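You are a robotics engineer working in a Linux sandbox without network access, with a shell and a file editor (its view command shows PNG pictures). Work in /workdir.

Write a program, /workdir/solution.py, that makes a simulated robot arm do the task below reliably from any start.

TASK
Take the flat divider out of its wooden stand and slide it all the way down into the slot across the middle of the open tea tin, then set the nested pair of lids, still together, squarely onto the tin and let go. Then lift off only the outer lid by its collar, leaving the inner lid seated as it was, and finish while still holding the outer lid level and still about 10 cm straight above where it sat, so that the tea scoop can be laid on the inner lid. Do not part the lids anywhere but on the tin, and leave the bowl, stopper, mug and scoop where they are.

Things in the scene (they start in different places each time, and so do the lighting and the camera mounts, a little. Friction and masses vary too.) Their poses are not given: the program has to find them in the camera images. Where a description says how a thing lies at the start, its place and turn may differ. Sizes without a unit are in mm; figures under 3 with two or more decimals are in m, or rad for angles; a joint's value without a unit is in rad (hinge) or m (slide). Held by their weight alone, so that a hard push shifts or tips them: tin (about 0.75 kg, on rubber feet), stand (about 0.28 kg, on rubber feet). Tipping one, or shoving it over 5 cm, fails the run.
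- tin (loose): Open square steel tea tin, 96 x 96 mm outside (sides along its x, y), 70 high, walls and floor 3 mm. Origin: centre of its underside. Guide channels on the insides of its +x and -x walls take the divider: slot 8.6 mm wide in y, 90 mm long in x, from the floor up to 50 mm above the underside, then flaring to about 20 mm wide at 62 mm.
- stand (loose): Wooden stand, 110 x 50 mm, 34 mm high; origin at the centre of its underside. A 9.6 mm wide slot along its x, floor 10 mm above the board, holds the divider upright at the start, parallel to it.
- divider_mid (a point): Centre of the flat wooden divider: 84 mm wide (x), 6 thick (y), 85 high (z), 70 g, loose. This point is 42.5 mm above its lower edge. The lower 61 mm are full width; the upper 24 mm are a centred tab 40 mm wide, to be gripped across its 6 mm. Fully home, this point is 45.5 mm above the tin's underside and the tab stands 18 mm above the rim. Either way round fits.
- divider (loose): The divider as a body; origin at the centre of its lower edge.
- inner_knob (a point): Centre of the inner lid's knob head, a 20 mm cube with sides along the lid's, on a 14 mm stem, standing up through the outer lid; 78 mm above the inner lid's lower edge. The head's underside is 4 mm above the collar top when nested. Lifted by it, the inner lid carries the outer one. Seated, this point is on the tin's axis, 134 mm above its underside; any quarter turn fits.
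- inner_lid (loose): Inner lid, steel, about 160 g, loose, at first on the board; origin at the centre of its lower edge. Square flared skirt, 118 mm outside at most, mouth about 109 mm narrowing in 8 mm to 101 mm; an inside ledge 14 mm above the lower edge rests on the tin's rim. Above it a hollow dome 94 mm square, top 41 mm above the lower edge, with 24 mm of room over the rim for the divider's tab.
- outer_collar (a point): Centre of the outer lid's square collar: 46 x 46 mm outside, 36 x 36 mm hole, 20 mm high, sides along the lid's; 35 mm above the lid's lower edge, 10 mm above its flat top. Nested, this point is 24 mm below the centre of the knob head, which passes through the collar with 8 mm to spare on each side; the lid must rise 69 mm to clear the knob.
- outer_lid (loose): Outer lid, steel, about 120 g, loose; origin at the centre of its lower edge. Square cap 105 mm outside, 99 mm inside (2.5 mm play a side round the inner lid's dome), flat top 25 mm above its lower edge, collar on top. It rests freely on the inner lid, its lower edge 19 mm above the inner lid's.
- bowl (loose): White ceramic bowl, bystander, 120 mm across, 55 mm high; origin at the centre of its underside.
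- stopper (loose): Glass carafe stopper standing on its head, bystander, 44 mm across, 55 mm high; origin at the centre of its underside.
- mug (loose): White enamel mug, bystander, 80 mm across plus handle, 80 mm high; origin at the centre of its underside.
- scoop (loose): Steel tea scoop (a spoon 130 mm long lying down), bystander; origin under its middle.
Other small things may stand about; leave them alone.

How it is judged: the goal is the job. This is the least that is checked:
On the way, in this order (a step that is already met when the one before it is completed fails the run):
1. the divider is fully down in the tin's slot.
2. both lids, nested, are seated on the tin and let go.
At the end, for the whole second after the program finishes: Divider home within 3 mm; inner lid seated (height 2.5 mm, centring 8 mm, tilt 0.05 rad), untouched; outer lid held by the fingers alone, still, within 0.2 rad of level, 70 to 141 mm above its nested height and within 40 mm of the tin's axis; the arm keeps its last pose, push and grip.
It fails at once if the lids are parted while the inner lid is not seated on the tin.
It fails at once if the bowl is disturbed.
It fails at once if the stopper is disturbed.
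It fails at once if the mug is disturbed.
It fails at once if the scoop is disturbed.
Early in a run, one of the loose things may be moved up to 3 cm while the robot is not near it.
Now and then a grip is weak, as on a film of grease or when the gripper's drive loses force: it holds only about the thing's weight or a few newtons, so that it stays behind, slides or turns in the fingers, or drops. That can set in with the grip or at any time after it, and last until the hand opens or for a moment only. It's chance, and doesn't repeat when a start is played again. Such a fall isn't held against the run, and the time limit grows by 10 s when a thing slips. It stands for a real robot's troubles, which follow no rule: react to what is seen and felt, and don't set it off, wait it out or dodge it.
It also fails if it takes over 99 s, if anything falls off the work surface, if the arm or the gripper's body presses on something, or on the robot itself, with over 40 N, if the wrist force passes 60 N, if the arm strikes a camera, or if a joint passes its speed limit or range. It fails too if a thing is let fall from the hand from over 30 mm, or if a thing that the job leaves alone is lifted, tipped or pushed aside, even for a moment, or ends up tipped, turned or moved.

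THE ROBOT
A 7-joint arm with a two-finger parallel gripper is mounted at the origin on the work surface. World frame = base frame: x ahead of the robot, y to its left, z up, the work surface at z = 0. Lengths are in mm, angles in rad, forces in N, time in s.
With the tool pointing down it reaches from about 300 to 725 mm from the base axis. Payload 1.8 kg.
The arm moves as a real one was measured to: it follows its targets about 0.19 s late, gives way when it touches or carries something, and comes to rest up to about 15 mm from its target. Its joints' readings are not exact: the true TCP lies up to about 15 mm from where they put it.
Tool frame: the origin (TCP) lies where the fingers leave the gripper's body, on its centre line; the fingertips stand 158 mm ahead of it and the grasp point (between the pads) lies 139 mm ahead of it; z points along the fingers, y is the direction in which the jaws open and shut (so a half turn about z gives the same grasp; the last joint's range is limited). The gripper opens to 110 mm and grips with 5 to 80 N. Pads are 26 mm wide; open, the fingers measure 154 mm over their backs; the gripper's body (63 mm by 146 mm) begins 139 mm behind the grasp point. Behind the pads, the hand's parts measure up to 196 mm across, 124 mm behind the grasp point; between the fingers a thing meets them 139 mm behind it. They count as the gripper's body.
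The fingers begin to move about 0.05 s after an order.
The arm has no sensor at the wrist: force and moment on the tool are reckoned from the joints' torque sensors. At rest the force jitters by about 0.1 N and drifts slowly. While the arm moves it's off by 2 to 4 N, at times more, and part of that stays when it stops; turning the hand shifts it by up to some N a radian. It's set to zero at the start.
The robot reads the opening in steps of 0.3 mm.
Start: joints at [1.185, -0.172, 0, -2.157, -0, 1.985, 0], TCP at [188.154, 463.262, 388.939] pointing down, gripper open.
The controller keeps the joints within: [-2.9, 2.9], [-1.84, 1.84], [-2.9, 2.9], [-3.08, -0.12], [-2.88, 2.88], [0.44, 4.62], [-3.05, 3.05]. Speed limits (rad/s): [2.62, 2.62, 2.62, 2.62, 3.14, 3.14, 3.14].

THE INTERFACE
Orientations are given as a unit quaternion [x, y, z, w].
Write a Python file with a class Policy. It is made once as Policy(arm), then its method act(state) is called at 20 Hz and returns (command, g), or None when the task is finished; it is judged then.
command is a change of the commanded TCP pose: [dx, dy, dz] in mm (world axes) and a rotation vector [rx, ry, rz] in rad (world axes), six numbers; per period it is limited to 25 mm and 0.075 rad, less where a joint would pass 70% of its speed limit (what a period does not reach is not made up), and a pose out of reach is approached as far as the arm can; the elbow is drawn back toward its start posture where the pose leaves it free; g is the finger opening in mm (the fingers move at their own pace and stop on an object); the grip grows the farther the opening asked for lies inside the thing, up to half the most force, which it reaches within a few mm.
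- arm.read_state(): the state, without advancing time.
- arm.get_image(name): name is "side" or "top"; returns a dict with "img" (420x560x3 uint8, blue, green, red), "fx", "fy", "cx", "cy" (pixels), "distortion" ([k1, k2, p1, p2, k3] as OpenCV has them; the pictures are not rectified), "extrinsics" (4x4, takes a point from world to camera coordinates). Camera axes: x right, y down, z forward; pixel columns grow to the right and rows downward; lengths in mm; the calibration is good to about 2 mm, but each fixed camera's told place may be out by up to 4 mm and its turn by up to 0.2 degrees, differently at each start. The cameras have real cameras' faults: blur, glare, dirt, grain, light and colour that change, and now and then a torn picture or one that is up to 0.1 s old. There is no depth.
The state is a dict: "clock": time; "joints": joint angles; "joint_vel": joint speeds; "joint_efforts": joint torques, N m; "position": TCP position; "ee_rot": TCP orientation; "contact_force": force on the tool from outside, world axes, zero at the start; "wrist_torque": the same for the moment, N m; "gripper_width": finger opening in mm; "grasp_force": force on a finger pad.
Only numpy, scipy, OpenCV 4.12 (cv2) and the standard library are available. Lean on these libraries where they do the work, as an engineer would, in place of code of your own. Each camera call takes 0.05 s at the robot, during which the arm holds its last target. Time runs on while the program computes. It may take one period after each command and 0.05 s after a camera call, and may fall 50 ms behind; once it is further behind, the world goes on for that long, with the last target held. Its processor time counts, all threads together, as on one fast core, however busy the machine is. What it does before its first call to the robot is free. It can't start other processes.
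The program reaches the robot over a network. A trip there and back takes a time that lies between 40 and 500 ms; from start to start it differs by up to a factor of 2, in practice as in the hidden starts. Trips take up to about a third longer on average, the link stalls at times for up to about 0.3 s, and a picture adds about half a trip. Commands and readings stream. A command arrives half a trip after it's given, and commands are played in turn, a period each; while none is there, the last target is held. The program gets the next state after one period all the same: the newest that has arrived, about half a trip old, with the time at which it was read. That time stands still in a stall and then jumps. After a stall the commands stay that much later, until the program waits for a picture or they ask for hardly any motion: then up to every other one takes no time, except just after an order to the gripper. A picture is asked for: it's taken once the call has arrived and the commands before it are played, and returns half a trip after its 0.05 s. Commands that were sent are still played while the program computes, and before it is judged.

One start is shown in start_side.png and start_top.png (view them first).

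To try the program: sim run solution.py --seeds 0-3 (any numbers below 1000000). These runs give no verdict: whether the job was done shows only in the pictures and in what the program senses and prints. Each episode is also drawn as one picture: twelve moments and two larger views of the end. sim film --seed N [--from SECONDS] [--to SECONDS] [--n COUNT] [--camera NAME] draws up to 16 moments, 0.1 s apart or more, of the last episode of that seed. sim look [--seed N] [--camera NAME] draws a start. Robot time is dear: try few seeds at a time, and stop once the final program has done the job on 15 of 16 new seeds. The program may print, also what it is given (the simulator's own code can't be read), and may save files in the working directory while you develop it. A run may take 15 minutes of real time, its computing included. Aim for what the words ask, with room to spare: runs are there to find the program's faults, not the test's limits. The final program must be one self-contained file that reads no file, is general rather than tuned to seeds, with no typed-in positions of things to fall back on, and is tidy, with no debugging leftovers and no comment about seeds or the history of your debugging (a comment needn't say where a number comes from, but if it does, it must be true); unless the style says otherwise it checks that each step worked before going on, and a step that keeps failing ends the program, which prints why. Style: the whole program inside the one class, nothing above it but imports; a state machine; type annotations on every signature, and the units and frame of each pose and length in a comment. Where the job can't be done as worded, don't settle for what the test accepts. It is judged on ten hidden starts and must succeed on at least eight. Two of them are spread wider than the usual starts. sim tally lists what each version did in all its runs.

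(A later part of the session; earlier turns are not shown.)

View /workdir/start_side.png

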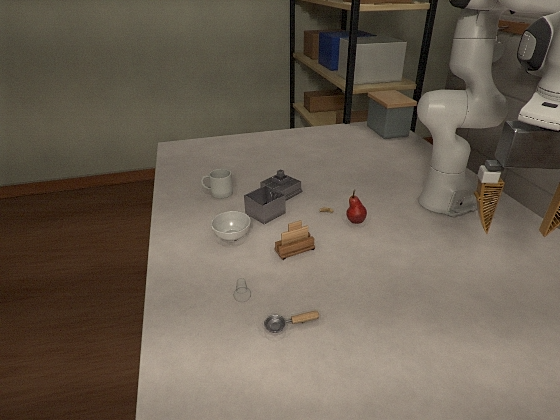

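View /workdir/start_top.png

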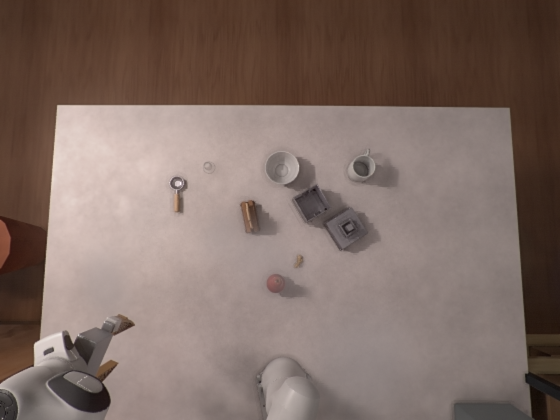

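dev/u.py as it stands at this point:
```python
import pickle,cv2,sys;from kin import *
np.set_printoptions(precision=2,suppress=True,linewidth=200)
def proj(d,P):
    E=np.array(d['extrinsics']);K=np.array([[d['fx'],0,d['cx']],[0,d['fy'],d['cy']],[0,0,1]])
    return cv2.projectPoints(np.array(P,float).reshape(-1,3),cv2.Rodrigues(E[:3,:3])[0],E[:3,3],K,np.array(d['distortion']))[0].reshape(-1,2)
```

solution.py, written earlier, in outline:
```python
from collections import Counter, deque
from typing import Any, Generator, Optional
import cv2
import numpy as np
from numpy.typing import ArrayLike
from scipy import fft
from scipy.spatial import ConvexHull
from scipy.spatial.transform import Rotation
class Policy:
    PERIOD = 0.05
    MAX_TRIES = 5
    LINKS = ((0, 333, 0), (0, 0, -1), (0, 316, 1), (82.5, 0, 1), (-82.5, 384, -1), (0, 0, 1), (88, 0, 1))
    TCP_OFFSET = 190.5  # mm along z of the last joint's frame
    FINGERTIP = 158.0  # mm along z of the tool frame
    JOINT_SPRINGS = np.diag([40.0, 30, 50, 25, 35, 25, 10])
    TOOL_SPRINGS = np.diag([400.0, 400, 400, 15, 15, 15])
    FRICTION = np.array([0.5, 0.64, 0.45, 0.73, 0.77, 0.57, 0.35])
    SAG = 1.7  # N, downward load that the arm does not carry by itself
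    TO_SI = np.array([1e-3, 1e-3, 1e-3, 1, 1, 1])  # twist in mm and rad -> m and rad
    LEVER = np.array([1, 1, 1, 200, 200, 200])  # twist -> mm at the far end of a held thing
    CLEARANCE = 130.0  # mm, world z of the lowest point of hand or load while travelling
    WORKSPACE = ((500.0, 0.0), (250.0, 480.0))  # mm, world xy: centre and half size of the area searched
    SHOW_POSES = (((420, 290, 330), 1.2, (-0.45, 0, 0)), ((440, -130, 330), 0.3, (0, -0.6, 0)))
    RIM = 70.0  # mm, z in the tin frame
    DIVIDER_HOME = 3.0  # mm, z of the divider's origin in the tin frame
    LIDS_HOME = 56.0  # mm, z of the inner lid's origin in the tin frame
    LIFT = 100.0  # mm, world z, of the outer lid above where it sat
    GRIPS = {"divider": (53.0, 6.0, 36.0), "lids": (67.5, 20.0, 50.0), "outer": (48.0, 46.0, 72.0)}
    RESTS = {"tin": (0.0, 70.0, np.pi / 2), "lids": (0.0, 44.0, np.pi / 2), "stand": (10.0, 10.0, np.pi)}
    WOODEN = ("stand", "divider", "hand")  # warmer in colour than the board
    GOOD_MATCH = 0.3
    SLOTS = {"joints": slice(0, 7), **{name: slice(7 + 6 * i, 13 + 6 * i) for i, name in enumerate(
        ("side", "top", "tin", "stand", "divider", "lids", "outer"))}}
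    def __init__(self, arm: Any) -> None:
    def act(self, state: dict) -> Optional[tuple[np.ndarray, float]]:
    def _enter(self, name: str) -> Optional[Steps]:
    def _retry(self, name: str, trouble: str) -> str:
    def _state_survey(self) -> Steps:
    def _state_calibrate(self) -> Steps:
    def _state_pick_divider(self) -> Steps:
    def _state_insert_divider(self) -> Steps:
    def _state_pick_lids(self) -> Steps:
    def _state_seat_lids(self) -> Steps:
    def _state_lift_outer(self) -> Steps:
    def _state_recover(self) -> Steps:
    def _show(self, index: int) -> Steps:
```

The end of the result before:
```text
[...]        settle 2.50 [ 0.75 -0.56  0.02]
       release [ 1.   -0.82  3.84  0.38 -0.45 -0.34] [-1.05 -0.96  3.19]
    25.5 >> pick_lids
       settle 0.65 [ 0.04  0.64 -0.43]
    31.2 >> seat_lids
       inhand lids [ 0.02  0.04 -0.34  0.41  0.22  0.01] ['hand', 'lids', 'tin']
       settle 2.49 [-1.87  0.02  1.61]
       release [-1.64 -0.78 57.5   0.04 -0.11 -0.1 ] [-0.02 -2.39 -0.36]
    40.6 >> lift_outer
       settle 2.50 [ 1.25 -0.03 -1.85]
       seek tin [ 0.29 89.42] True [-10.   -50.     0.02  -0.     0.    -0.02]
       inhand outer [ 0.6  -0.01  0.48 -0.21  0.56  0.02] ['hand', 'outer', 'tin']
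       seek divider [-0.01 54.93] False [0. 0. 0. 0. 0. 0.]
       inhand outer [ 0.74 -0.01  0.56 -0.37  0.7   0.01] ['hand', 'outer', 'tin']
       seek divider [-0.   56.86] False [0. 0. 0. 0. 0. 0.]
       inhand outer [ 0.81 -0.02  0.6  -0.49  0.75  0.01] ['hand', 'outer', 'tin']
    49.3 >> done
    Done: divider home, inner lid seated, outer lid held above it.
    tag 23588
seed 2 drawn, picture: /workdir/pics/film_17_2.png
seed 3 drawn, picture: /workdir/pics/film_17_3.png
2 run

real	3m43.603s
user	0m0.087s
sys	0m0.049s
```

View /workdir/pics/film_17_3.png

```bash
cd /workdir; cat > dev/lg.py <<'E'
from u import *
sys.path.insert(0,'.');import solution
def mk(st):
    class A:
        def read_state(s): return st
    return solution.Policy(A())
if __name__=='__main__':
  log,pics=pickle.load(open(f'data/r_{sys.argv[1]}.pkl','rb'));P=mk(log[0]);np.set_printoptions(precision=1)
  for l in log[::int(sys.argv[4])]:
    if float(sys.argv[2])<=l['clock']<=float(sys.argv[3]):
        H=P._chain(l['joints']+l['est'])[7]
        print('%.2f'%l['clock'],l['cur'][:8],'tip',H[:3]@[0,0,158,1],'err',(l['want']-H)[:3]@[0,0,185,1],'F',l['contact_force'],'g %.1f w %.1f f %.1f'%(l['g'],l['gripper_width'],l['grasp_force']),'lean',l['lean'],'trim',l['trim'][:3],'v',(l['joint_vel']*1e3).astype(int))
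E
python3 dev/lg.py 25639 9 33 3
```

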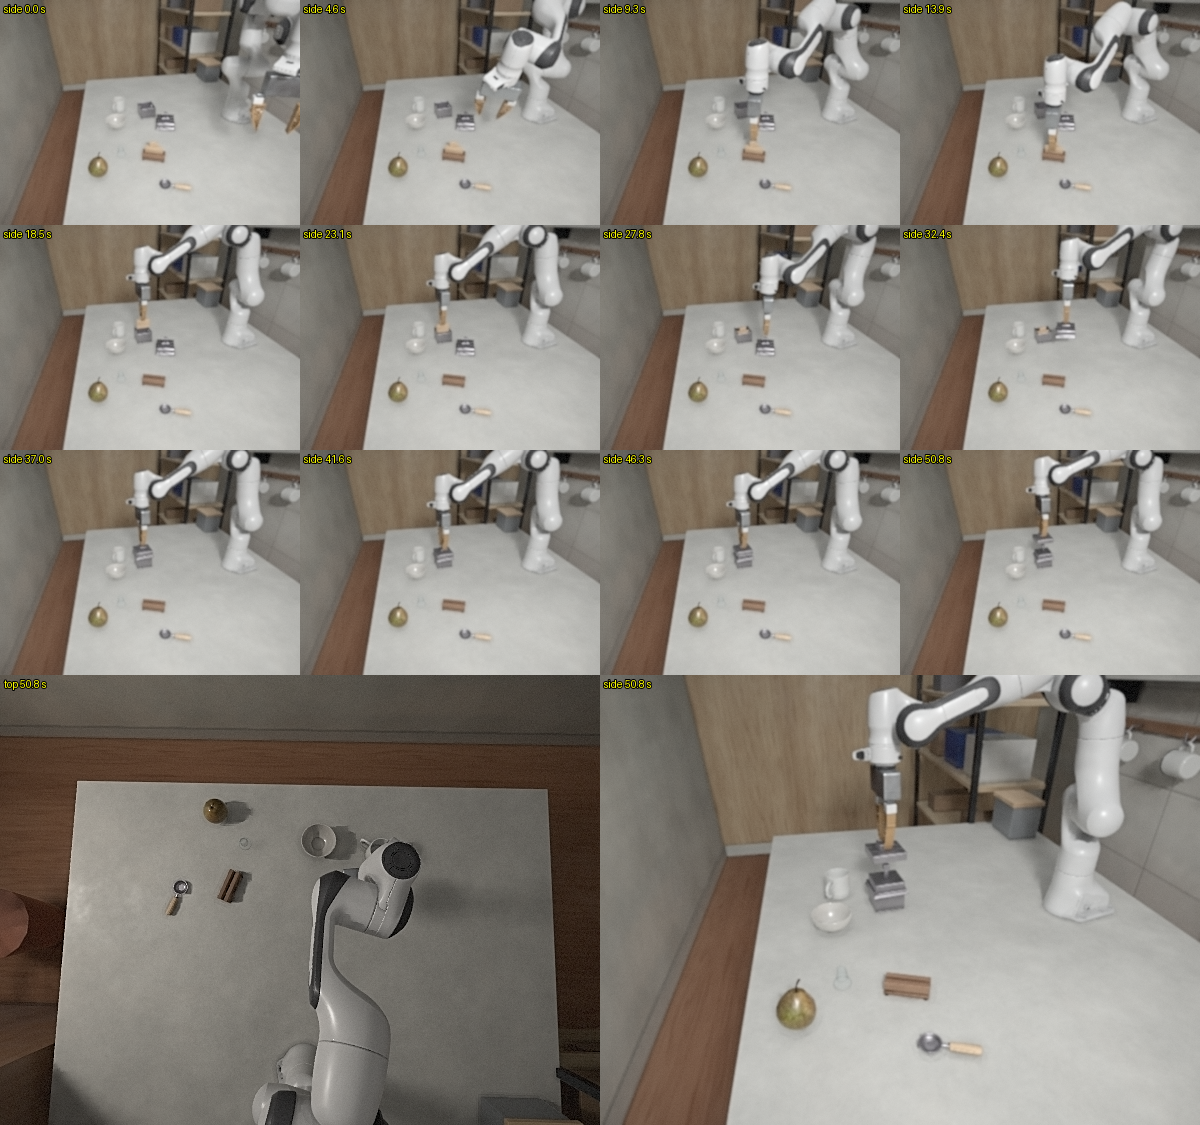

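```text
9.10 pick_div tip [ 583.7 -245.1  115.8] err [ 3.5 -0.1 -2.8] F [-1.4 -0.6  0.7] g 36.0 w 35.9 f 0.0 lean [-1.  1.  1. -1.  1.  1. -1.] trim [ 0.1  0.3 -0.1] v [-191   80  194    0   -1   32    0]
9.27 pick_div tip [ 583.6 -244.8  110.4] err [ 3.7 -1.1  3.1] F [-1.8 -2.1  0.2] g 36.0 w 35.9 f 0.0 lean [-1.  1.  1. -1.  1.  1. -1.] trim [ 0.1  0.3 -0.1] v [-155   -1  161    0    0   16    7]
10.22 pick_div tip [ 587.3 -241.3  108. ] err [-0.3 -5.1  2.1] F [-3.2 -2.6  0.4] g 36.0 w 35.9 f 0.0 lean [ 0.  1.  1. -1.  1.  1. -1.] trim [0.2 0.2 0.3] v [0 0 0 0 0 0 0]
10.37 pick_div tip [ 587.3 -241.3  108. ] err [-0.2 -5.  -6.4] F [-3.3 -2.6  0.6] g 36.0 w 35.9 f 0.0 lean [-1.  1.  1. -1.  1.  1. -1.] trim [0.4 0.1 0.6] v [-4 -1  3  0  0  1  1]
10.53 pick_div tip [ 587.5 -241.3  107.6] err [ -0.3  -4.8 -17.4] F [-3.4 -2.7  0.3] g 36.0 w 35.9 f 0.0 lean [-1.  1.  1. -1.  1.  1. -1.] trim [0.5 0.1 0.8] v [-68   0  93   1 -63  15  57]
10.68 pick_div tip [ 588.3 -240.7  106.7] err [ -1.1  -5.3 -28.2] F [-2.8 -2.1  0.7] g 36.0 w 35.9 f 0.0 lean [-1.  1.  1. -1.  1.  1. -1.] trim [ 0.6 -0.1  0.9] v [-114    1  129    0  -37   28   39]
10.82 pick_div tip [ 589.3 -241.5  103.7] err [ -2.1  -4.4 -35. ] F [-2.8 -2.3  1.3] g 36.0 w 35.9 f 0.0 lean [-1.  1.  1. -1.  1.  1. -1.] trim [ 0.6 -0.2  0.9] v [-122   49  127  -19  -29   95   25]
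10.97 pick_div tip [ 589.6 -242.7   95.2] err [ -2.3  -3.2 -31.8] F [-1.7 -2.4  1.1] g 36.0 w 35.9 f 0.0 lean [-1.  1.  1. -1.  1.  1. -1.] trim [ 0.6 -0.2  0.8] v [-113   98  126  -53  -23  154   23]
11.12 pick_div tip [ 589.2 -243.1   82.4] err [ -1.9  -2.7 -19.4] F [-1.8 -1.9  1.5] g 36.0 w 35.9 f 0.0 lean [-1.   1.   1.  -1.   0.8  1.  -0.8] trim [ 0.6 -0.2  0.8] v [-99 116 120 -51 -27 160  29]
11.28 pick_div tip [ 588.8 -243.4   70.1] err [-1.4 -2.3 -7.1] F [-2.  -1.   2.1] g 36.0 w 35.9 f 0.0 lean [-1.   1.   1.  -1.   0.5  1.  -0.5] trim [ 0.6 -0.2  0.8] v [-88  89 105 -27 -39 114  36]
11.43 pick_div tip [ 588.6 -243.8   63.5] err [-1.1 -1.9 -0.5] F [-2.5 -1.7  1.6] g 36.0 w 35.9 f 0.0 lean [-1.   1.   1.  -1.   0.2  1.  -0.2] trim [ 0.5 -0.2  0.7] v [-75  34  87  -2 -62  40  56]
11.57 pick_div tip [ 588.4 -244.6   62.2] err [-0.9 -0.9  0.8] F [-2.6 -1.8  1.6] g 36.0 w 35.9 f 0.0 lean [-1.   0.3  1.  -1.  -0.1  1.   0.1] trim [ 0.5 -0.1  0.8] v [-54   1  66   0 -82  19  77]
11.72 pick_div tip [ 588.1 -245.5   61.9] err [-0.5  0.1  1.1] F [-2.  -1.6  1.5] g 36.0 w 35.9 f 0.0 lean [-1.  -1.   1.  -1.  -0.4  1.   0.4] trim [ 0.4 -0.1  0.9] v [-48   0  62   0 -82   8  79]
11.87 pick_div tip [ 587.8 -246.2   61.5] err [-0.1  0.9  1.5] F [-1.6 -1.2  1.6] g 36.0 w 35.9 f 0.0 lean [-1.  -1.   1.  -1.  -0.7  1.   0.7] trim [ 0.3 -0.   1. ] v [-45   0  58   0 -77   7  76]
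12.03 pick_div tip [ 587.6 -246.9   61.2] err [0.1 1.8 1.8] F [-1.4 -1.3  1.6] g 36.0 w 35.9 f 0.0 lean [-1. -1.  1. -1. -1.  1.  1.] trim [ 0.3 -0.   1.2] v [-42   0  53  -1 -68   9  69]
12.18 pick_div tip [ 587.5 -247.6   61.2] err [0.3 2.6 1.8] F [-1.4 -1.   1. ] g 36.0 w 35.9 f 0.0 lean [-1. -1.  1. -1. -1.  1.  1.] trim [0.2 0.  1.3] v [-43  -6  53  -1 -64   0  62]
12.32 pick_div tip [ 587.4 -248.1   61.7] err [0.4 3.2 1.3] F [-1.3 -1.3  0.8] g 36.0 w 35.9 f 0.0 lean [-1. -1.  1. -1. -1.  1.  1.] trim [0.1 0.  1.4] v [-41  -8  50  -1 -59   1  57]
12.47 pick_div tip [ 587.4 -248.4   62.1] err [0.4 3.6 0.9] F [-1.4 -1.2  0.6] g 36.0 w 35.9 f 0.0 lean [-1. -1.  1. -1. -1.  1.  1.] trim [-0.   0.1  1.5] v [-48  -9  57   0 -37   2  31]
12.62 pick_div tip [ 587.5 -248.2   62.4] err [0.3 3.4 0.6] F [-1.4 -1.5  0.5] g 36.0 w 35.9 f 0.0 lean [-1. -1.  1. -1. -1.  1.  1.] trim [-0.1  0.1  1.6] v [-55  -5  59   0 -20   0   9]
12.77 pick_div tip [ 587.6 -248.1   62.5] err [0.2 3.2 0.5] F [-1.5 -1.6  0.5] g 36.0 w 35.9 f 0.0 lean [-1. -1.  1. -1. -1.  1. -1.] trim [-0.2  0.1  1.7] v [-56  -3  59   0 -15   1   2]
12.92 pick_div tip [ 587.7 -247.9   62.6] err [0.  3.  0.4] F [-1.7 -1.9  0.4] g 36.0 w 35.9 f 0.0 lean [-1. -1.  1. -1. -1.  1. -1.] trim [-0.3  0.1  1.7] v [-55  -3  55   0 -11   0   0]
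13.06 pick_div tip [ 587.9 -247.7   62.7] err [-0.1  2.7  0.3] F [-1.6 -2.   0.3] g 36.0 w 35.9 f 0.0 lean [-1. -1.  1. -1. -1.  1. -1.] trim [-0.4  0.1  1.7] v [-64  -4  71   0 -17  -1   0]
13.22 pick_div tip [ 588.  -247.4   62.8] err [-0.3  2.4  0.2] F [-1.9 -2.2  0.4] g 36.0 w 35.9 f 0.0 lean [-1. -1.  1. -1. -1.  1. -1.] trim [-0.6  0.1  1.8] v [-64  -3  64   0 -13  -2   0]
13.37 pick_div tip [ 588.  -247.4   62.9] err [-0.4  2.3  0.1] F [-2.  -2.2  0.4] g 36.0 w 35.9 f 0.0 lean [-1. -1.  1. -1. -1.  1. -1.] trim [-0.7  0.2  1.8] v [-47  -2  48   0 -11   0   0]
13.51 pick_div tip [ 588.2 -247.2   63. ] err [-0.5  2.1  0. ] F [-2.1 -2.3  0.5] g 36.0 w 35.9 f 0.0 lean [-1. -1.  1. -1. -1.  1. -1.] trim [-0.8  0.2  1.8] v [-39  -2  42   0 -11   0   0]
13.67 pick_div tip [ 588.3 -246.9   63. ] err [-0.6  1.8 -0. ] F [-1.8 -2.4  0.3] g 22.4 w 35.9 f 0.0 lean [-1. -1.  1. -1. -1.  1. -1.] trim [-0.8  0.2  1.8] v [-35  -2  39   0  -9   1   0]
13.82 pick_div tip [ 588.4 -246.7   63.1] err [-0.7  1.6 -0.1] F [-1.8 -2.6  0.1] g 9.0 w 35.9 f 0.0 lean [-1. -1.  1. -1. -1.  1. -1.] trim [-0.8  0.2  1.8] v [-33  -2  35   0  -8   0   1]
13.97 pick_div tip [ 588.4 -246.6   63.1] err [-0.8  1.4 -0.1] F [-1.7 -2.5 -0.1] g 0.0 w 26.4 f 0.0 lean [-1. -1.  1. -1. -1.  1. -1.] trim [-0.8  0.2  1.8] v [-30  -1  31   0 -12   0   0]
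14.12 pick_div tip [ 588.4 -246.6   63.1] err [-0.8  1.4 -0.1] F [-1.8 -2.5 -0.2] g 0.0 w 13.3 f 0.0 lean [-1. -1.  1. -1. -1.  1. -1.] trim [-0.8  0.2  1.8] v [-27  -1  29   0 -13   0   0]
14.28 pick_div tip [ 588.4 -246.6   63.1] err [-0.8  1.4 -0.1] F [-1.7 -2.5 -0.1] g 0.0 w 4.1 f 40.0 lean [-1. -1.  1. -1. -1.  1. -1.] trim [-0.8  0.2  1.8] v [-25   0  26   0 -12   0   0]
14.43 pick_div tip [ 588.4 -246.7   63.1] err [-0.8  1.4 -0.1] F [-1.6 -2.3 -0.1] g 0.0 w 4.1 f 40.0 lean [-1. -1.  1. -1. -1.  1. -1.] trim [-0.8  0.2  1.8] v [-25   0  25   0 -11   0   0]
14.57 pick_div tip [ 588.4 -246.7   63.1] err [0.  0.  0.5] F [-1.5 -2.3 -0.1] g 0.0 w 4.1 f 40.0 lean [-1.  -1.   1.  -0.7 -1.  -0.1 -1. ] trim [-0.8  0.2  1.8] v [-22   0  23   0 -11   0   0]
14.72 pick_div tip [ 588.4 -246.7   63.1] err [0.  0.  7.2] F [-1.5 -2.4 -0. ] g 0.0 w 4.1 f 40.0 lean [-0.7 -1.   0.5  1.  -1.  -1.  -0.4] trim [-0.8  0.2  1.8] v [-21  -1  23   0 -10   0   0]
14.88 pick_div tip [ 588.4 -246.7   63.1] err [ 0.   0.  17.8] F [-1.6 -2.2 -0.2] g 0.0 w 4.1 f 40.0 lean [-0.2 -1.  -0.2  1.  -1.  -1.   0.4] trim [-0.7  0.2  1.8] v [-20   0  20   0  -9   0   0]
15.02 pick_div tip [ 588.2 -247.1   63.3] err [ 0.2  0.4 27.5] F [-1.8 -1.9 -1.2] g 0.0 w 4.1 f 40.0 lean [ 0.2 -1.  -0.8  1.  -1.  -1.   1. ] trim [-0.7  0.3  1.8] v [ -4   0   8  20 -29 -33   0]
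15.17 pick_div tip [ 588.7 -247.3   66.9] err [-0.3  0.7 28.3] F [-2.7 -1.5 -2.1] g 0.0 w 4.1 f 40.0 lean [ 0.3 -1.  -0.9  1.  -1.  -1.   1. ] trim [-0.8  0.3  1.8] v [   0  -34    4   71  -21 -114    8]
15.32 insert_d tip [ 589.7 -248.    76.9] err [-1.2  1.5 28.6] F [-2.  -0.7 -1.9] g 0.0 w 4.1 f 40.0 lean [ 0.7 -1.  -1.   1.  -1.  -1.   1. ] trim [-0.9  0.3  1.9] v [   0  -91    6   75  -35 -158   72]
15.47 insert_d tip [ 590.3 -248.3   87.8] err [-1.8  1.8 41.9] F [-1.6 -0.9 -0.1] g 0.0 w 4.1 f 40.0 lean [ 1. -1. -1.  1. -1. -1.  1.] trim [-1.2  0.3  1.9] v [   0  -96    7   45  -21 -126   35]
15.62 insert_d tip [ 590.4 -248.    96. ] err [-1.9  1.5 61.5] F [-2.3 -0.3 -0.8] g 0.0 w 4.1 f 40.0 lean [ 1. -1. -1.  1. -1. -1.  1.] trim [-1.2  0.4  1.9] v [ -6 -52  11  20 -13 -80  16]
15.78 insert_d tip [ 589.5 -247.4  103.8] err [-1.   1.  74.4] F [-2.3 -0.7 -2.7] g 0.0 w 4.1 f 40.0 lean [ 1. -1. -1.  1. -1. -1.  1.] trim [-1.2  0.4  1.9] v [  -7  -85   14  108  -15 -220   11]
15.93 insert_d tip [ 589.9 -247.   123.3] err [-1.4  2.2 59.9] F [-2.7  0.4 -1.9] g 0.0 w 4.1 f 40.0 lean [ 1.  -1.  -0.2 -1.  -1.   0.1  1. ] trim [-1.2  0.4  1.9] v [ -10 -173   11  210  -10 -377    1]
16.07 insert_d tip [ 590.6 -246.9  150.7] err [-3.9 24.5 32.4] F [-2.8 -0.7 -0.9] g 0.0 w 4.1 f 40.0 lean [ 1. -1.  1. -1. -1.  1.  1.] trim [-1.2  0.4  1.9] v [ -14 -201   12  235   -8 -401    1]
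16.23 insert_d tip [ 590.7 -246.8  178.3] err [-7.1 65.6  4.8] F [-1.3 -1.9 -0.2] g 0.0 w 4.1 f 40.0 lean [ 1. -1.  1. -1. -1.  1.  1.] trim [-1.2  0.4  1.9] v [ -14 -136   12  131   -9 -228    2]
16.37 insert_d tip [ 592.  -245.2  188.1] err [-12.4 114.6  -5. ] F [-1.4 -3.  -1.1] g 0.0 w 4.1 f 40.0 lean [ 1. -1.  1. -1. -1.  1.  1.] trim [-1.2  0.4  1.9] v [ -1 -72  68 -63 -13   1  75]
16.52 insert_d tip [ 590.4 -228.7  185.6] err [-14.4 148.5  -2.5] F [-1.2 -4.8 -1. ] g 0.0 w 4.1 f 40.0 lean [ 1. -1.  1. -1. -1.  1.  1.] trim [-1.2  0.4  1.9] v [  96 -124  175 -238  -40   15  261]
16.67 insert_d tip [ 589.4 -190.8  181.5] err [-16.2 151.7   1.6] F [-1.4 -4.1 -2. ] g 0.0 w 4.1 f 40.0 lean [ 1. -1.  1. -1. -1.  1.  1.] trim [-1.2  0.4  1.9] v [ 283 -243  223 -369  -50   72  454]
16.79 insert_d tip [ 588.5 -146.4  181. ] err [-16.8 129.6   2.2] F [-1.8 -3.9 -1.8] g 0.0 w 4.1 f 40.0 lean [ 1. -1.  1. -1. -1.  1.  1.] trim [-1.2  0.4  1.9] v [ 360 -298  256 -390  -42   64  543]
16.97 insert_d tip [583.3 -80.8 182.8] err [-11.7  65.7  -6. ] F [-1.1 -2.1 -1.2] g 0.0 w 4.1 f 40.0 lean [ 1.   1.   0.9 -1.  -1.   1.   1. ] trim [-1.2  0.4  1.9] v [ 347 -266  235 -324  -22   49  514]
17.12 insert_d tip [576.3 -37.2 184.4] err [ -4.7  22.2 -28.6] F [-2.2  1.  -1.5] g 0.0 w 4.1 f 40.0 lean [ 1.   1.   0.7 -1.  -1.   1.   1. ] trim [-1.2  0.4  1.9] v [ 188 -160   99 -193  -18   35  251]
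17.27 insert_d tip [571.8 -22.6 184.7] err [ -0.2   7.7 -41.6] F [-2.  -2.  -1.6] g 0.0 w 4.1 f 40.0 lean [ 1.   1.   0.6 -1.  -1.   1.   1. ] trim [-1.3  0.3  1.8] v [  73  -75   32 -107    0   40  121]
17.43 insert_d tip [570.2 -16.  183.1] err [  1.3   1.1 -40. ] F [-1.9 -1.6 -1. ] g 0.0 w 4.1 f 40.0 lean [ 1.   1.   0.6 -1.  -1.   1.   1. ] trim [-1.3  0.3  1.8] v [ 36   1   0 -81   0 122  38]
17.57 insert_d tip [570.7 -15.  174. ] err [  0.6   0.1 -30.8] F [-2.1 -1.3  0.5] g 0.0 w 4.1 f 40.0 lean [ 1.   1.   0.6 -1.  -1.   1.   1. ] trim [-1.3  0.3  1.8] v [   0   49   -1 -211    0  296    8]
17.72 insert_d tip [569.6 -14.7 156.6] err [  1.7  -0.2 -13.4] F [-1.9 -1.3 -0.2] g 0.0 w 4.1 f 40.0 lean [ 1.   1.   0.6 -1.  -1.   1.   1. ] trim [-1.3  0.3  1.8] v [   0  125   -7 -179    0  272    1]
18.37 insert_d tip [569.4 -15.1 140.6] err [ 2.1 -0.1 -0.1] F [-2.6 -1.   0.4] g 0.0 w 4.1 f 40.0 lean [ 1.   1.   0.4 -1.  -0.2  1.  -1. ] trim [-1.3  0.2  2. ] v [ 6  0 -6  0  0  0  1]
18.52 insert_d tip [569.4 -15.1 140.6] err [ 2.4  0.  -9.1] F [-2.7 -0.9  0.3] g 0.0 w 4.1 f 40.0 lean [-0.2  1.   0.1 -1.  -1.   1.  -0.6] trim [-1.2  0.1  2.2] v [ 0  0 -1  0  0  0  0]
18.68 insert_d tip [569.5 -15.3 140.6] err [  2.4   0.2 -12.1] F [-2.6 -1.1  0.2] g 0.0 w 4.1 f 40.0 lean [-0.8  1.  -0.1 -1.   1.   1.  -1. ] trim [-1.1 -0.   2.3] v [ 0  0 -6  1  0  5  0]
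18.82 insert_d tip [570.2 -16.4 139.9] err [  1.6   1.3 -11.4] F [-2.6 -0.3  0.6] g 0.0 w 4.1 f 40.0 lean [-0.8  1.  -0.4 -1.   1.   1.  -1. ] trim [-1.1 -0.1  2.3] v [ 15   5 -30 -46   0  79   0]
18.97 insert_d tip [570.1 -17.7 135.3] err [ 1.7  2.6 -6.8] F [-2.4  0.6  0.6] g 0.0 w 4.1 f 40.0 lean [-0.7  1.  -0.7 -1.   1.   1.  -1. ] trim [-1.  -0.   2.2] v [  2  43 -23 -57   0  91 -30]
18.97 insert_d tip [570.1 -17.7 135.3] err [ 1.7  2.6 -6.8] F [-2.4  0.6  0.6] g 0.0 w 4.1 f 40.0 lean [-1.  1. -1. -1.  1.  1. -1.] trim [-0.9  0.   2.2] v [  2  43 -23 -57   0  91 -30]
19.27 insert_d tip [569.6 -19.1 129.1] err [ 2.1  3.8 -0.6] F [-2.7  0.2  0.1] g 0.0 w 4.1 f 40.0 lean [-0.3  1.  -1.  -0.3  1.   1.  -1. ] trim [-0.7  0.3  2.1] v [  0  -1  -7  -1   8   4 -11]
19.42 insert_d tip [569.9 -19.  129.2] err [ 1.9  3.7 -0.7] F [-2.6  0.2 -0.2] g 0.0 w 4.1 f 40.0 lean [ 0.1  1.  -0.5  0.2  1.   1.  -1. ] trim [-0.6  0.7  2.1] v [10  0 -7  0  5  1 -2]
19.57 insert_d tip [570.  -18.6 129.2] err [ 1.8  3.2 -0.7] F [-2.7  0.3 -0.3] g 0.0 w 4.1 f 40.0 lean [ 0.4  1.  -0.8  0.7  1.   1.  -1. ] trim [-0.5  1.   2. ] v [ 17  -1 -18   0  11   3  -9]
19.72 insert_d tip [570.  -18.6 129.2] err [ 1.8  3.2 -0.7] F [-2.6 -0.1 -0.2] g 0.0 w 4.1 f 40.0 lean [ 0.7  1.  -1.   1.   0.9  1.  -1. ] trim [-0.3  1.2  2. ] v [ 17   0 -20   0   1   0  -5]
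19.87 insert_d tip [570.  -18.3 129.2] err [ 1.8  2.9 -0.6] F [-2.8 -0.1 -0.5] g 0.0 w 4.1 f 40.0 lean [ 1.   1.  -1.   1.   0.8  1.  -1. ] trim [-0.2  1.5  1.9] v [ 23   0 -13   0   0   0   0]
20.02 insert_d tip [570.  -17.1 129.1] err [ 1.7  1.7 -0.6] F [-2.4 -0.3 -1. ] g 0.0 w 4.1 f 40.0 lean [ 1.   1.  -1.   1.   0.8  1.  -1. ] trim [-0.1  1.7  1.9] v [ 27   0 -13   0   0   0   0]
20.17 insert_d tip [570.1 -16.4 129.1] err [ 1.7  1.1 -0.6] F [-2.8 -0.8 -1.2] g 0.0 w 4.1 f 40.0 lean [ 1.   1.  -1.   1.   0.8  1.  -1. ] trim [0.  1.8 1.8] v [ 20   0 -14   0   0   1   0]
20.32 insert_d tip [570.1 -16.2 129.1] err [ 1.7  0.8 -0.6] F [-2.8 -0.7 -1.3] g 0.0 w 4.1 f 40.0 lean [ 1.   1.  -1.   1.   0.8  1.  -1. ] trim [0.1 1.9 1.7] v [ 19   0 -16   0   0   0   0]
20.48 insert_d tip [570.1 -15.7 129.1] err [ 1.7  0.4 -0.6] F [-2.6 -1.  -1.5] g 0.0 w 4.1 f 40.0 lean [ 1.   1.  -1.   1.   0.9  1.  -1. ] trim [0.2 1.9 1.7] v [ 18   0 -14   0   0   0   0]
20.62 insert_d tip [570.1 -15.5 129.1] err [ 1.7  0.1 -0.6] F [-2.7 -1.1 -1.7] g 0.0 w 4.1 f 40.0 lean [ 1.  1. -1.  1.  1.  1. -1.] trim [0.4 1.9 1.6] v [ 16  -1 -13   0   0   0   0]
20.77 insert_d tip [570.1 -15.4 129.1] err [ 1.7  0.1 -0.6] F [-2.7 -1.  -1.7] g 0.0 w 4.1 f 40.0 lean [ 1.  1. -1.  1.  1.  1. -1.] trim [0.5 1.9 1.6] v [ 12   0 -14   0   0   0   0]
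20.93 insert_d tip [570.1 -15.5 129.1] err [ 1.7  0.2 -0.6] F [-2.6 -0.9 -1.6] g 0.0 w 4.1 f 40.0 lean [ 1.  1. -1.  1.  1.  1. -1.] trim [0.6 1.9 1.5] v [ 14   0 -13   0   0   0   0]
21.07 insert_d tip [570.1 -15.4 129.1] err [ 1.7  0.1 -0.6] F [-2.6 -0.9 -1.7] g 0.0 w 4.1 f 40.0 lean [ 1.  1. -1.  1.  1.  1. -1.] trim [0.7 1.9 1.5] v [ 10   0 -10   0   8   0  -1]
21.22 insert_d tip [570.1 -15.3 129.1] err [ 1.6 -0.  -2.8] F [-2.6 -0.8 -1.7] g 0.0 w 4.1 f 40.0 lean [ 1.   1.  -1.  -1.   0.8  1.  -1. ] trim [0.8 1.9 1.4] v [ 11   0 -13   0   5   2  -2]
21.38 insert_d tip [570.2 -15.3 129.1] err [ 1.5 -0.  -6.1] F [-2.6 -0.8 -1.8] g 0.0 w 4.1 f 40.0 lean [ 1.   1.  -1.  -1.   0.5  1.  -1. ] trim [0.9 1.8 1.4] v [ 10   1 -10   0   3   1  -3]
21.52 insert_d tip [570.3 -15.3 129.1] err [ 1.4 -0.1 -9.4] F [-2.8 -0.9 -1.7] g 0.0 w 4.1 f 40.0 lean [ 1.   1.  -1.  -1.   0.2  1.  -1. ] trim [1.  1.8 1.3] v [10  0 -9  1  3  2 -1]
21.68 insert_d tip [570.6 -15.3 129. ] err [  1.2  -0.1 -12.6] F [-2.8 -0.8 -1.6] g 0.0 w 4.1 f 40.0 lean [ 1.  1. -1. -1. -0.  1. -1.] trim [1.1 1.8 1.3] v [ 10   4 -10   0   0  19  -1]
21.82 insert_d tip [571.9 -15.2 128. ] err [ -0.2  -0.1 -14.9] F [-2.8 -1.  -1.2] g 0.0 w 4.1 f 40.0 lean [ 1.   1.  -1.  -1.  -0.3  1.  -1. ] trim [1.1 1.8 1.2] v [ 15  23 -11  -9   0  47  -1]
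21.97 insert_d tip [572.4 -15.  125.2] err [ -0.8  -0.4 -15.4] F [-2.5 -1.6 -0.6] g 0.0 w 4.1 f 40.0 lean [ 1.   1.  -1.  -1.  -0.5  1.  -1. ] trim [1.1 1.8 1.1] v [ 15  35 -13 -20   1  56   0]
22.12 insert_d tip [572.5 -14.8 121.3] err [ -0.9  -0.6 -14.8] F [-1.7 -1.4 -0.4] g 0.0 w 4.1 f 40.0 lean [ 1.   1.  -1.  -1.  -0.7  1.  -0.9] trim [1.1 1.7 1.1] v [ 13  37 -10 -20   0  56   0]
22.26 insert_d tip [572.6 -14.6 117.8] err [ -1.   -0.7 -14.6] F [-1.8 -1.   0. ] g 0.0 w 4.1 f 40.0 lean [ 1.   1.  -1.  -1.  -1.   1.  -0.8] trim [1.1 1.7 1.1] v [ 12  33 -12 -19   0  53  -1]
22.43 insert_d tip [572.7 -14.5 114.1] err [ -1.1  -0.8 -14.2] F [-1.9 -1.7 -0.3] g 0.0 w 4.1 f 40.0 lean [ 1.   1.  -1.  -1.  -1.   1.  -0.6] trim [1.1 1.7 1.1] v [ 11  30 -12 -19   0  49   0]
22.57 insert_d tip [572.7 -14.4 110.8] err [ -1.1  -0.9 -16.5] F [-2.  -2.4 -0.3] g 0.0 w 4.1 f 40.0 lean [ 1.   1.  -1.  -1.  -1.   1.  -0.3] trim [1.1 1.7 1.1] v [ 12  29  -9 -22   0  51   0]
22.73 insert_d tip [572.7 -14.3 107.5] err [ -1.   -1.  -19.9] F [-2.1 -2.2  0.1] g 0.0 w 4.1 f 40.0 lean [ 1.   1.  -1.  -1.  -1.   1.   0.1] trim [1.1 1.7 1.1] v [ 13  29 -10 -22   0  51   0]
22.87 insert_d tip [572.7 -14.1 104.4] err [ -1.   -1.2 -23.6] F [-1.9 -2.   0.2] g 0.0 w 4.1 f 40.0 lean [ 1.   1.  -1.  -1.  -1.   1.   0.4] trim [1.1 1.7 1.1] v [ 14  30 -10 -20   0  52   0]
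23.01 insert_d tip [572.6 -14.  101.2] err [ -1.   -1.3 -27.2] F [-2.2 -1.5  0.7] g 0.0 w 4.1 f 40.0 lean [ 1.   1.  -1.  -1.  -1.   1.   0.8] trim [1.1 1.7 1.1] v [  9  33 -10 -22   1  57  -1]
23.17 insert_d tip [572.8 -14.   96.4] err [ -1.1  -1.3 -29.1] F [-2.6 -1.9  1.2] g 0.0 w 4.1 f 40.0 lean [ 1.  1. -1. -1. -1.  1.  1.] trim [1.1 1.7 1.1] v [ 11  52 -10 -37   0  92   0]
23.32 insert_d tip [572.6 -14.   89.4] err [ -0.9  -1.3 -26.5] F [-2.8 -1.3  0.9] g 0.0 w 4.1 f 40.0 lean [ 1.  1. -1. -1. -1.  1.  1.] trim [1.1 1.7 1.1] v [ 12  69 -12 -38   0 106   1]
23.47 insert_d tip [572.4 -14.   82.5] err [ -0.8  -1.4 -23. ] F [-3.  -2.   1.2] g 0.0 w 4.1 f 40.0 lean [ 1.  1. -1. -1. -1.  1.  1.] trim [1.1 1.7 1.1] v [ 11  73 -11 -33   1 104   0]
23.62 insert_d tip [572.4 -13.9  75.2] err [ -0.7  -1.4 -18.9] F [-2.8 -1.1  0.9] g 0.0 w 4.1 f 40.0 lean [ 1.  1. -1. -1. -1.  1.  1.] trim [1.1 1.7 1.1] v [ 11  71 -11 -31   0 102   0]
23.77 insert_d tip [572.4 -13.9  68.5] err [ -0.7  -1.5 -15.5] F [-3.3 -1.7  1.3] g 0.0 w 4.1 f 40.0 lean [ 1.  1. -1. -1. -1.  1.  1.] trim [1.1 1.7 1.1] v [  7  66  -6 -24   0  89   0]
23.91 insert_d tip [572.3 -13.8  63.8] err [ -0.6  -1.5 -14.1] F [-2.7 -1.5  2.2] g 0.0 w 4.1 f 40.0 lean [ 1.  1. -1. -1. -1.  1.  1.] trim [1.1 1.7 1.1] v [  6  49  -6 -14  -1  61   0]
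24.07 insert_d tip [572.5 -13.8  60.1] err [ -0.8  -1.5 -10.5] F [-2.4 -1.2  2.1] g 0.0 w 4.1 f 40.0 lean [ 1.  1. -1. -1. -1.  1.  1.] trim [1.1 1.7 1.1] v [  4  32  -5 -11   0  47   0]
24.21 insert_d tip [572.6 -13.8  57.5] err [-0.9 -1.5 -7.9] F [-1.9 -1.   2.1] g 0.0 w 4.1 f 40.0 lean [ 1.  1. -1. -1. -1.  1.  1.] trim [1.1 1.7 1.1] v [  3  29  -4 -12   0  46   0]
24.38 insert_d tip [573.1 -13.8  55.8] err [-1.5 -1.5 -6.1] F [-2.8 -1.4  5.1] g 0.0 w 4.1 f 40.0 lean [ 1.  1. -1. -1. -1.  1.  1.] trim [1.1 1.7 1.1] v [ 4 -1 -4  0  0  7  0]
24.52 insert_d tip [573.3 -13.8  55.7] err [0. 0. 0.] F [-3.  -1.4  5. ] g 0.0 w 4.1 f 40.0 lean [0. 0. 0. 0. 0. 0. 0.] trim [1.1 1.7 1.1] v [ 5  0 -5 -1  0  2  0]
24.68 insert_d tip [573.4 -13.8  55.7] err [-0.  0.  0.] F [-2.9 -1.5  5.3] g 0.0 w 4.1 f 40.0 lean [0. 0. 0. 0. 0. 0. 0.] trim [1.1 1.7 1.1] v [ 4  0 -3  0  0  1  0]
24.81 insert_d tip [573.4 -13.8  55.7] err [-0.  0.  0.] F [-3.  -1.4  5.1] g 14.3 w 4.1 f 40.0 lean [0. 0. 0. 0. 0. 0. 0.] trim [1.1 1.7 1.1] v [ 4  0 -2  0  0  0  0]
24.97 insert_d tip [573.5 -13.8  55.8] err [-0.1  0.  -0.1] F [-2.5 -1.5  3.3] g 24.6 w 4.1 f 40.0 lean [0. 0. 0. 0. 0. 0. 0.] trim [1.1 1.7 1.1] v [0 0 0 1 0 0 0]
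25.12 pick_lid tip [573.5 -13.8  55.8] err [-0.1 -0.   5.4] F [-1.9 -1.4  2.5] g 28.0 w 11.4 f 0.0 lean [-0.1 -1.   0.1  1.   0.3 -1.  -0.2] trim [1.1 1.7 1.1] v [0 1 0 0 0 1 0]
25.27 pick_lid tip [573.5 -13.8  55.8] err [-0.1 -0.  27.9] F [-2.1 -1.5  2.2] g 28.0 w 21.5 f 0.0 lean [-0.4 -1.   0.6  1.   1.  -1.  -1. ] trim [1.1 1.7 1.1] v [ 0  0  0  0 -1  0  0]
25.42 pick_lid tip [573.5 -13.8  55.9] err [-0.2 -0.  54.9] F [-2.3 -1.5  1.6] g 28.0 w 27.5 f 0.0 lean [-0.8 -1.   1.   1.   1.  -1.  -1. ] trim [1.1 1.7 1.1] v [ 0  1  0  7 -1 -1  1]
25.57 pick_lid tip [575.5 -13.9  60. ] err [-2.2  0.1 68.5] F [-2.3 -1.7 -0.4] g 28.0 w 28.0 f 0.0 lean [-1. -1.  1.  1.  1. -1. -1.] trim [1.1 1.7 1.1] v [   0  -55    0  107    8 -182    1]
25.73 pick_lid tip [577.6 -13.8  76.8] err [-8.9  4.9 53.2] F [-2.7 -1.4 -3. ] g 50.0 w 28.0 f 0.0 lean [ 1.  -1.   1.  -1.   0.1  1.   1. ] trim [1.1 1.7 1.1] v [   1 -206    0  174   12 -379   -5]
25.88 pick_lid tip [579.7 -13.8 104.7] err [-31.7  27.2  25.3] F [-1.6 -1.4 -0.5] g 50.0 w 28.0 f 0.0 lean [ 1. -1.  1. -1. -1.  1.  1.] trim [1.1 1.7 1.1] v [   0 -270    0  168   10 -400   -6]
26.02 pick_lid tip [580.8 -13.8 127.7] err [-63.6  60.2   2.3] F [-0.7 -1.2  1.2] g 50.0 w 40.8 f 0.0 lean [ 1. -1.  1. -1. -1.  1.  1.] trim [1.1 1.7 1.1] v [   1 -213    0  -14   -2  -56    0]
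26.18 pick_lid tip [577.8  -8.8 135.2] err [-93.9  90.9  -5.2] F [-0.  -4.6  1.1] g 50.0 w 49.8 f 0.0 lean [ 1. -1.  1. -1. -1.  1.  1.] trim [1.1 1.7 1.1] v [ 114 -150   20 -212    0   -1    0]
26.32 pick_lid tip [559.4  12.3 130.7] err [-103.2  100.1   -0.7] F [-1.6 -4.3 -1.3] g 50.0 w 50.0 f 0.0 lean [ 1. -1.  1. -1. -1.  1.  1.] trim [1.1 1.7 1.1] v [ 204 -289  155 -446    0   45  120]
26.47 pick_lid tip [533.4  45.7 127.5] err [-92.6  83.7   2.5] F [-0.3 -3.  -1.4] g 50.0 w 50.0 f 0.0 lean [ 1.  -1.   1.  -1.   0.3  1.   1. ] trim [1.1 1.7 1.1] v [ 286 -449  238 -577    0   64  210]
26.62 pick_lid tip [498.4  86.4 128.2] err [-58.5  44.5  -2.6] F [-2.  -3.8 -0.2] g 50.0 w 50.0 f 0.0 lean [ 1.   1.   1.  -1.  -0.2  1.   1. ] trim [1.1 1.7 1.1] v [ 320 -517  253 -572    0   35  243]
26.77 pick_lid tip [467.2 116.5 130.3] err [-27.5  14.8 -12.9] F [-2.2 -1.3  0.3] g 50.0 w 50.0 f 0.0 lean [ 0.9  1.   1.  -1.  -1.   1.   1. ] trim [1.1 1.7 1.1] v [ 277 -436  160 -455   18   49  188]
26.92 pick_lid tip [447.9 132.3 131.7] err [ -8.3  -1.1 -14.3] F [-2.8 -0.9  1.3] g 50.0 w 50.0 f 0.0 lean [ 0.9  1.   1.  -1.  -1.   1.   1. ] trim [1.1 1.7 1.1] v [ 144 -240    9 -260   59   71   31]
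27.07 pick_lid tip [442.7 133.2 127.6] err [ -3.3  -2.  -10.2] F [-1.7 -1.9  1.1] g 50.0 w 50.0 f 0.0 lean [ 0.9  1.   1.  -1.  -1.   1.   1. ] trim [1.1 1.7 1.1] v [   1   17  -18 -136    0  182    0]
27.22 pick_lid tip [441.4 131.4 120.7] err [-2.  -0.3 -3.3] F [-1.8 -1.2  0.6] g 50.0 w 50.0 f 0.0 lean [ 0.9  1.   1.  -1.  -1.   1.   1. ] trim [1.1 1.7 1.1] v [  0  36 -21 -68   0  96   0]
29.01 pick_lid tip [441.9 130.8 118.2] err [-2.4  0.3 -0.9] F [-2.2 -1.9  0.9] g 50.0 w 50.0 f 0.0 lean [ 0.9  1.   0.2 -1.   1.   1.   1. ] trim [1.  1.6 1.1] v [0 0 0 0 0 0 0]
29.16 pick_lid tip [441.9 130.8 118.2] err [-2.4  0.3 -6.2] F [-2.1 -1.9  0.8] g 50.0 w 50.0 f 0.0 lean [ 0.6  1.   0.7 -1.  -0.3  1.   1. ] trim [0.9 1.4 1. ] v [0 0 0 0 0 0 0]
29.30 pick_lid tip [441.9 130.8 118.2] err [ -2.4   0.3 -16. ] F [-2.3 -1.9  0.9] g 50.0 w 50.0 f 0.0 lean [ 0.1  1.   1.  -1.  -1.   1.   1. ] trim [0.8 1.3 1. ] v [ 12  -1 -15  -1   0   0   0]
29.44 pick_lid tip [442.1 130.8 118.2] err [ -2.6   0.1 -27.5] F [-2.5 -1.8  1.7] g 50.0 w 50.0 f 0.0 lean [-0.5  1.   1.  -1.  -1.   1.   1. ] trim [0.7 1.1 0.9] v [ 32   4 -51 -13   0  33   0]
29.60 pick_lid tip [442.4 130.5 114.9] err [ -3.    0.3 -35.6] F [-2.7 -1.7  2.2] g 50.0 w 50.0 f 0.0 lean [-1.  1.  1. -1. -1.  1.  1.] trim [0.6 1.  0.9] v [ 14  53 -11 -57   0 122   0]
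29.76 pick_lid tip [441.8 130.7 105.8] err [ -2.4   0.  -35. ] F [-2.9 -1.9  1.9] g 50.0 w 50.0 f 0.0 lean [-1.  1.  1. -1. -1.  1.  1.] trim [0.5 0.9 0.8] v [ 23 120 -28 -85  -1 200   0]
29.91 pick_lid tip [441.2 130.3  93.7] err [ -1.7   0.3 -26.3] F [-3.  -1.8  0.9] g 50.0 w 50.0 f 0.0 lean [-0.9  1.   0.9 -1.  -1.   1.   1. ] trim [0.5 0.9 0.9] v [ 20 154 -36 -79   0 219   0]
30.06 pick_lid tip [440.6 129.9  81.6] err [ -1.1   0.7 -14.2] F [-2.6 -2.2  1.4] g 50.0 w 50.0 f 0.0 lean [-0.6  1.   0.6 -1.   0.7  1.  -1. ] trim [0.4 0.9 1. ] v [ 21 150 -32 -54   1 186  -1]
30.21 pick_lid tip [440.2 130.   72.4] err [-0.6  0.6 -4.9] F [-1.9 -1.3  0.7] g 50.0 w 50.0 f 0.0 lean [-0.3  1.   0.3 -1.   1.   1.  -1. ] trim [0.4 0.9 1.1] v [ 26 104 -27 -22   0 114   0]
30.36 pick_lid tip [440.1 130.2  67.9] err [-0.4  0.3 -0.5] F [-2.  -1.3  1.3] g 50.0 w 50.0 f 0.0 lean [ 0.   1.   0.  -1.   0.9  1.  -1. ] trim [0.3 1.  1.1] v [ 45  34 -51   0   0  28 -16]
30.50 pick_lid tip [440.4 129.8  67.5] err [-0.7  0.7 -0. ] F [-2.2 -1.4  1.3] g 45.8 w 50.0 f 0.0 lean [ 0.2  0.8 -0.2 -1.   0.9  1.  -1. ] trim [0.3 1.  1.1] v [ 33   0 -46   0  20   3 -35]
30.66 pick_lid tip [440.5 129.7  67.5] err [-0.8  0.7 -0. ] F [-2.4 -1.3  1.3] g 33.1 w 50.0 f 0.0 lean [ 0.2  0.8 -0.2 -1.   0.9  1.  -1. ] trim [0.3 1.  1.1] v [ 25   2 -25   0   4   0  -9]
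30.79 pick_lid tip [440.4 130.   67.5] err [-0.8  0.5 -0. ] F [-2.3 -1.2  0.9] g 20.5 w 49.5 f 0.0 lean [ 0.2  0.8 -0.2 -1.   0.9  1.  -1. ] trim [0.3 1.  1.1] v [ 23   0 -19  -1   0   0  -1]
30.96 pick_lid tip [440.4 130.4  67.5] err [-0.7  0.1 -0.1] F [-2.3 -1.7  1. ] g 5.0 w 37.0 f 0.0 lean [ 0.2  0.8 -0.2 -1.   0.9  1.  -1. ] trim [0.3 1.  1.1] v [ 21   0 -18   0   0   0   0]
31.10 pick_lid tip [440.4 130.5  67.5] err [-0.7 -0.1 -0.1] F [-2.  -0.9  0.8] g 5.0 w 25.3 f 0.3 lean [ 0.2  0.8 -0.2 -1.   0.9  1.  -1. ] trim [0.3 1.  1.1] v [ 22   0 -16   5  -9  12   0]
31.25 pick_lid tip [440.6 130.8  67.6] err [-1.  -0.4 -0.2] F [-2.4 -1.7  0.7] g 5.0 w 17.7 f 40.0 lean [ 0.2  0.8 -0.2 -1.   0.9  1.  -1. ] trim [0.3 1.  1.1] v [ 18   0 -17   0  -1   0   0]
31.41 pick_lid tip [440.6 130.9  67.6] err [-0.9 -0.5 -0.2] F [-2.2 -1.8  0.4] g 5.0 w 19.0 f 7.1 lean [ 0.2  0.8 -0.2 -1.   0.9  1.  -1. ] trim [0.3 1.  1.1] v [ 16   0 -16   0   1  -1   0]
31.56 pick_lid tip [440.6 130.9  67.6] err [-0.9 -0.5 -0.2] F [-2.1 -1.8  0.3] g 23.9 w 19.6 f 4.1 lean [ 0.2  0.8 -0.2 -1.   0.9  1.  -1. ] trim [0.3 1.  1.1] v [ 15   1 -17   0   0   0   1]
31.71 pick_lid tip [440.6 130.9  67.6] err [-0.9 -0.5 -0.2] F [-2.1 -1.9  0.3] g 37.0 w 19.6 f 4.1 lean [ 0.2  0.8 -0.2 -1.   0.9  1.  -1. ] trim [0.3 1.  1.1] v [ 15   0 -14   0   0   0   0]
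31.84 pick_lid tip [440.6 130.9  67.6] err [-0.9 -0.5 -0.2] F [-2.2 -1.8  0.3] g 50.0 w 20.1 f 0.5 lean [ 0.2  0.8 -0.2 -1.   0.9  1.  -1. ] trim [0.3 1.  1.1] v [ 13   0 -14   0   0   0   0]
32.01 pick_lid tip [440.6 130.8  67.6] err [-0.9 -0.4  6.6] F [-2.3 -1.7  0.5] g 50.0 w 32.9 f 0.0 lean [ 0.7 -1.  -0.6  1.   1.  -1.  -1. ] trim [0.2 1.1 1.1] v [ 13  -1 -15   0   0   0   0]
32.16 pick_lid tip [440.6 130.8  67.6] err [-0.9 -0.3 22.1] F [-2.2 -1.7  0.5] g 50.0 w 46.0 f 0.0 lean [ 1. -1. -1.  1.  1. -1. -1.] trim [0.1 1.1 1.1] v [ 12   0 -12   0   0   0   0]
32.30 pick_lid tip [440.6 130.9  67.8] err [-0.9 -0.3 38.6] F [-2.4 -1.8  0.1] g 50.0 w 49.8 f 0.0 lean [ 1. -1. -1.  1.  1. -1. -1.] trim [-0.   1.2  1. ] v [ 11  -6 -13   8   0 -18   1]
32.45 pick_lid tip [440.9 131.1  71.7] err [-1.1 -0.4 45.2] F [-3.4 -1.9 -1.5] g 50.0 w 50.0 f 0.0 lean [ 1. -1. -1.  1.  1. -1. -1.] trim [-0.2  1.2  1. ] v [  13  -76  -12   86    0 -186    0]
32.60 pick_lid tip [442.1 131.5  84.2] err [-2.3 -1.1 33.3] F [-3.2 -2.6 -2. ] g 50.0 w 50.0 f 0.0 lean [ 0.7 -0.4 -1.   1.   0.  -0.9  1. ] trim [-0.3  1.3  1.1] v [  14 -181  -10  124    0 -303    0]
32.75 pick_lid tip [443.5 132.  101.8] err [-3.8 -1.6 15.6] F [-2.3 -1.4 -0.3] g 50.0 w 50.0 f 0.0 lean [ 0.7 -0.4 -1.   1.   0.  -0.9  1. ] trim [-0.3  1.3  1.1] v [  11 -206   -9   97    0 -259   -1]
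32.89 pick_lid tip [443.8 132.3 114.8] err [-4.3 -1.8  2.6] F [-1.9 -0.9 -0.4] g 50.0 w 50.0 f 0.0 lean [ 0.7 -0.4 -1.   1.   0.  -0.9  1. ] trim [-0.3  1.3  1.1] v [   7 -139    1   36    0 -151    0]
```

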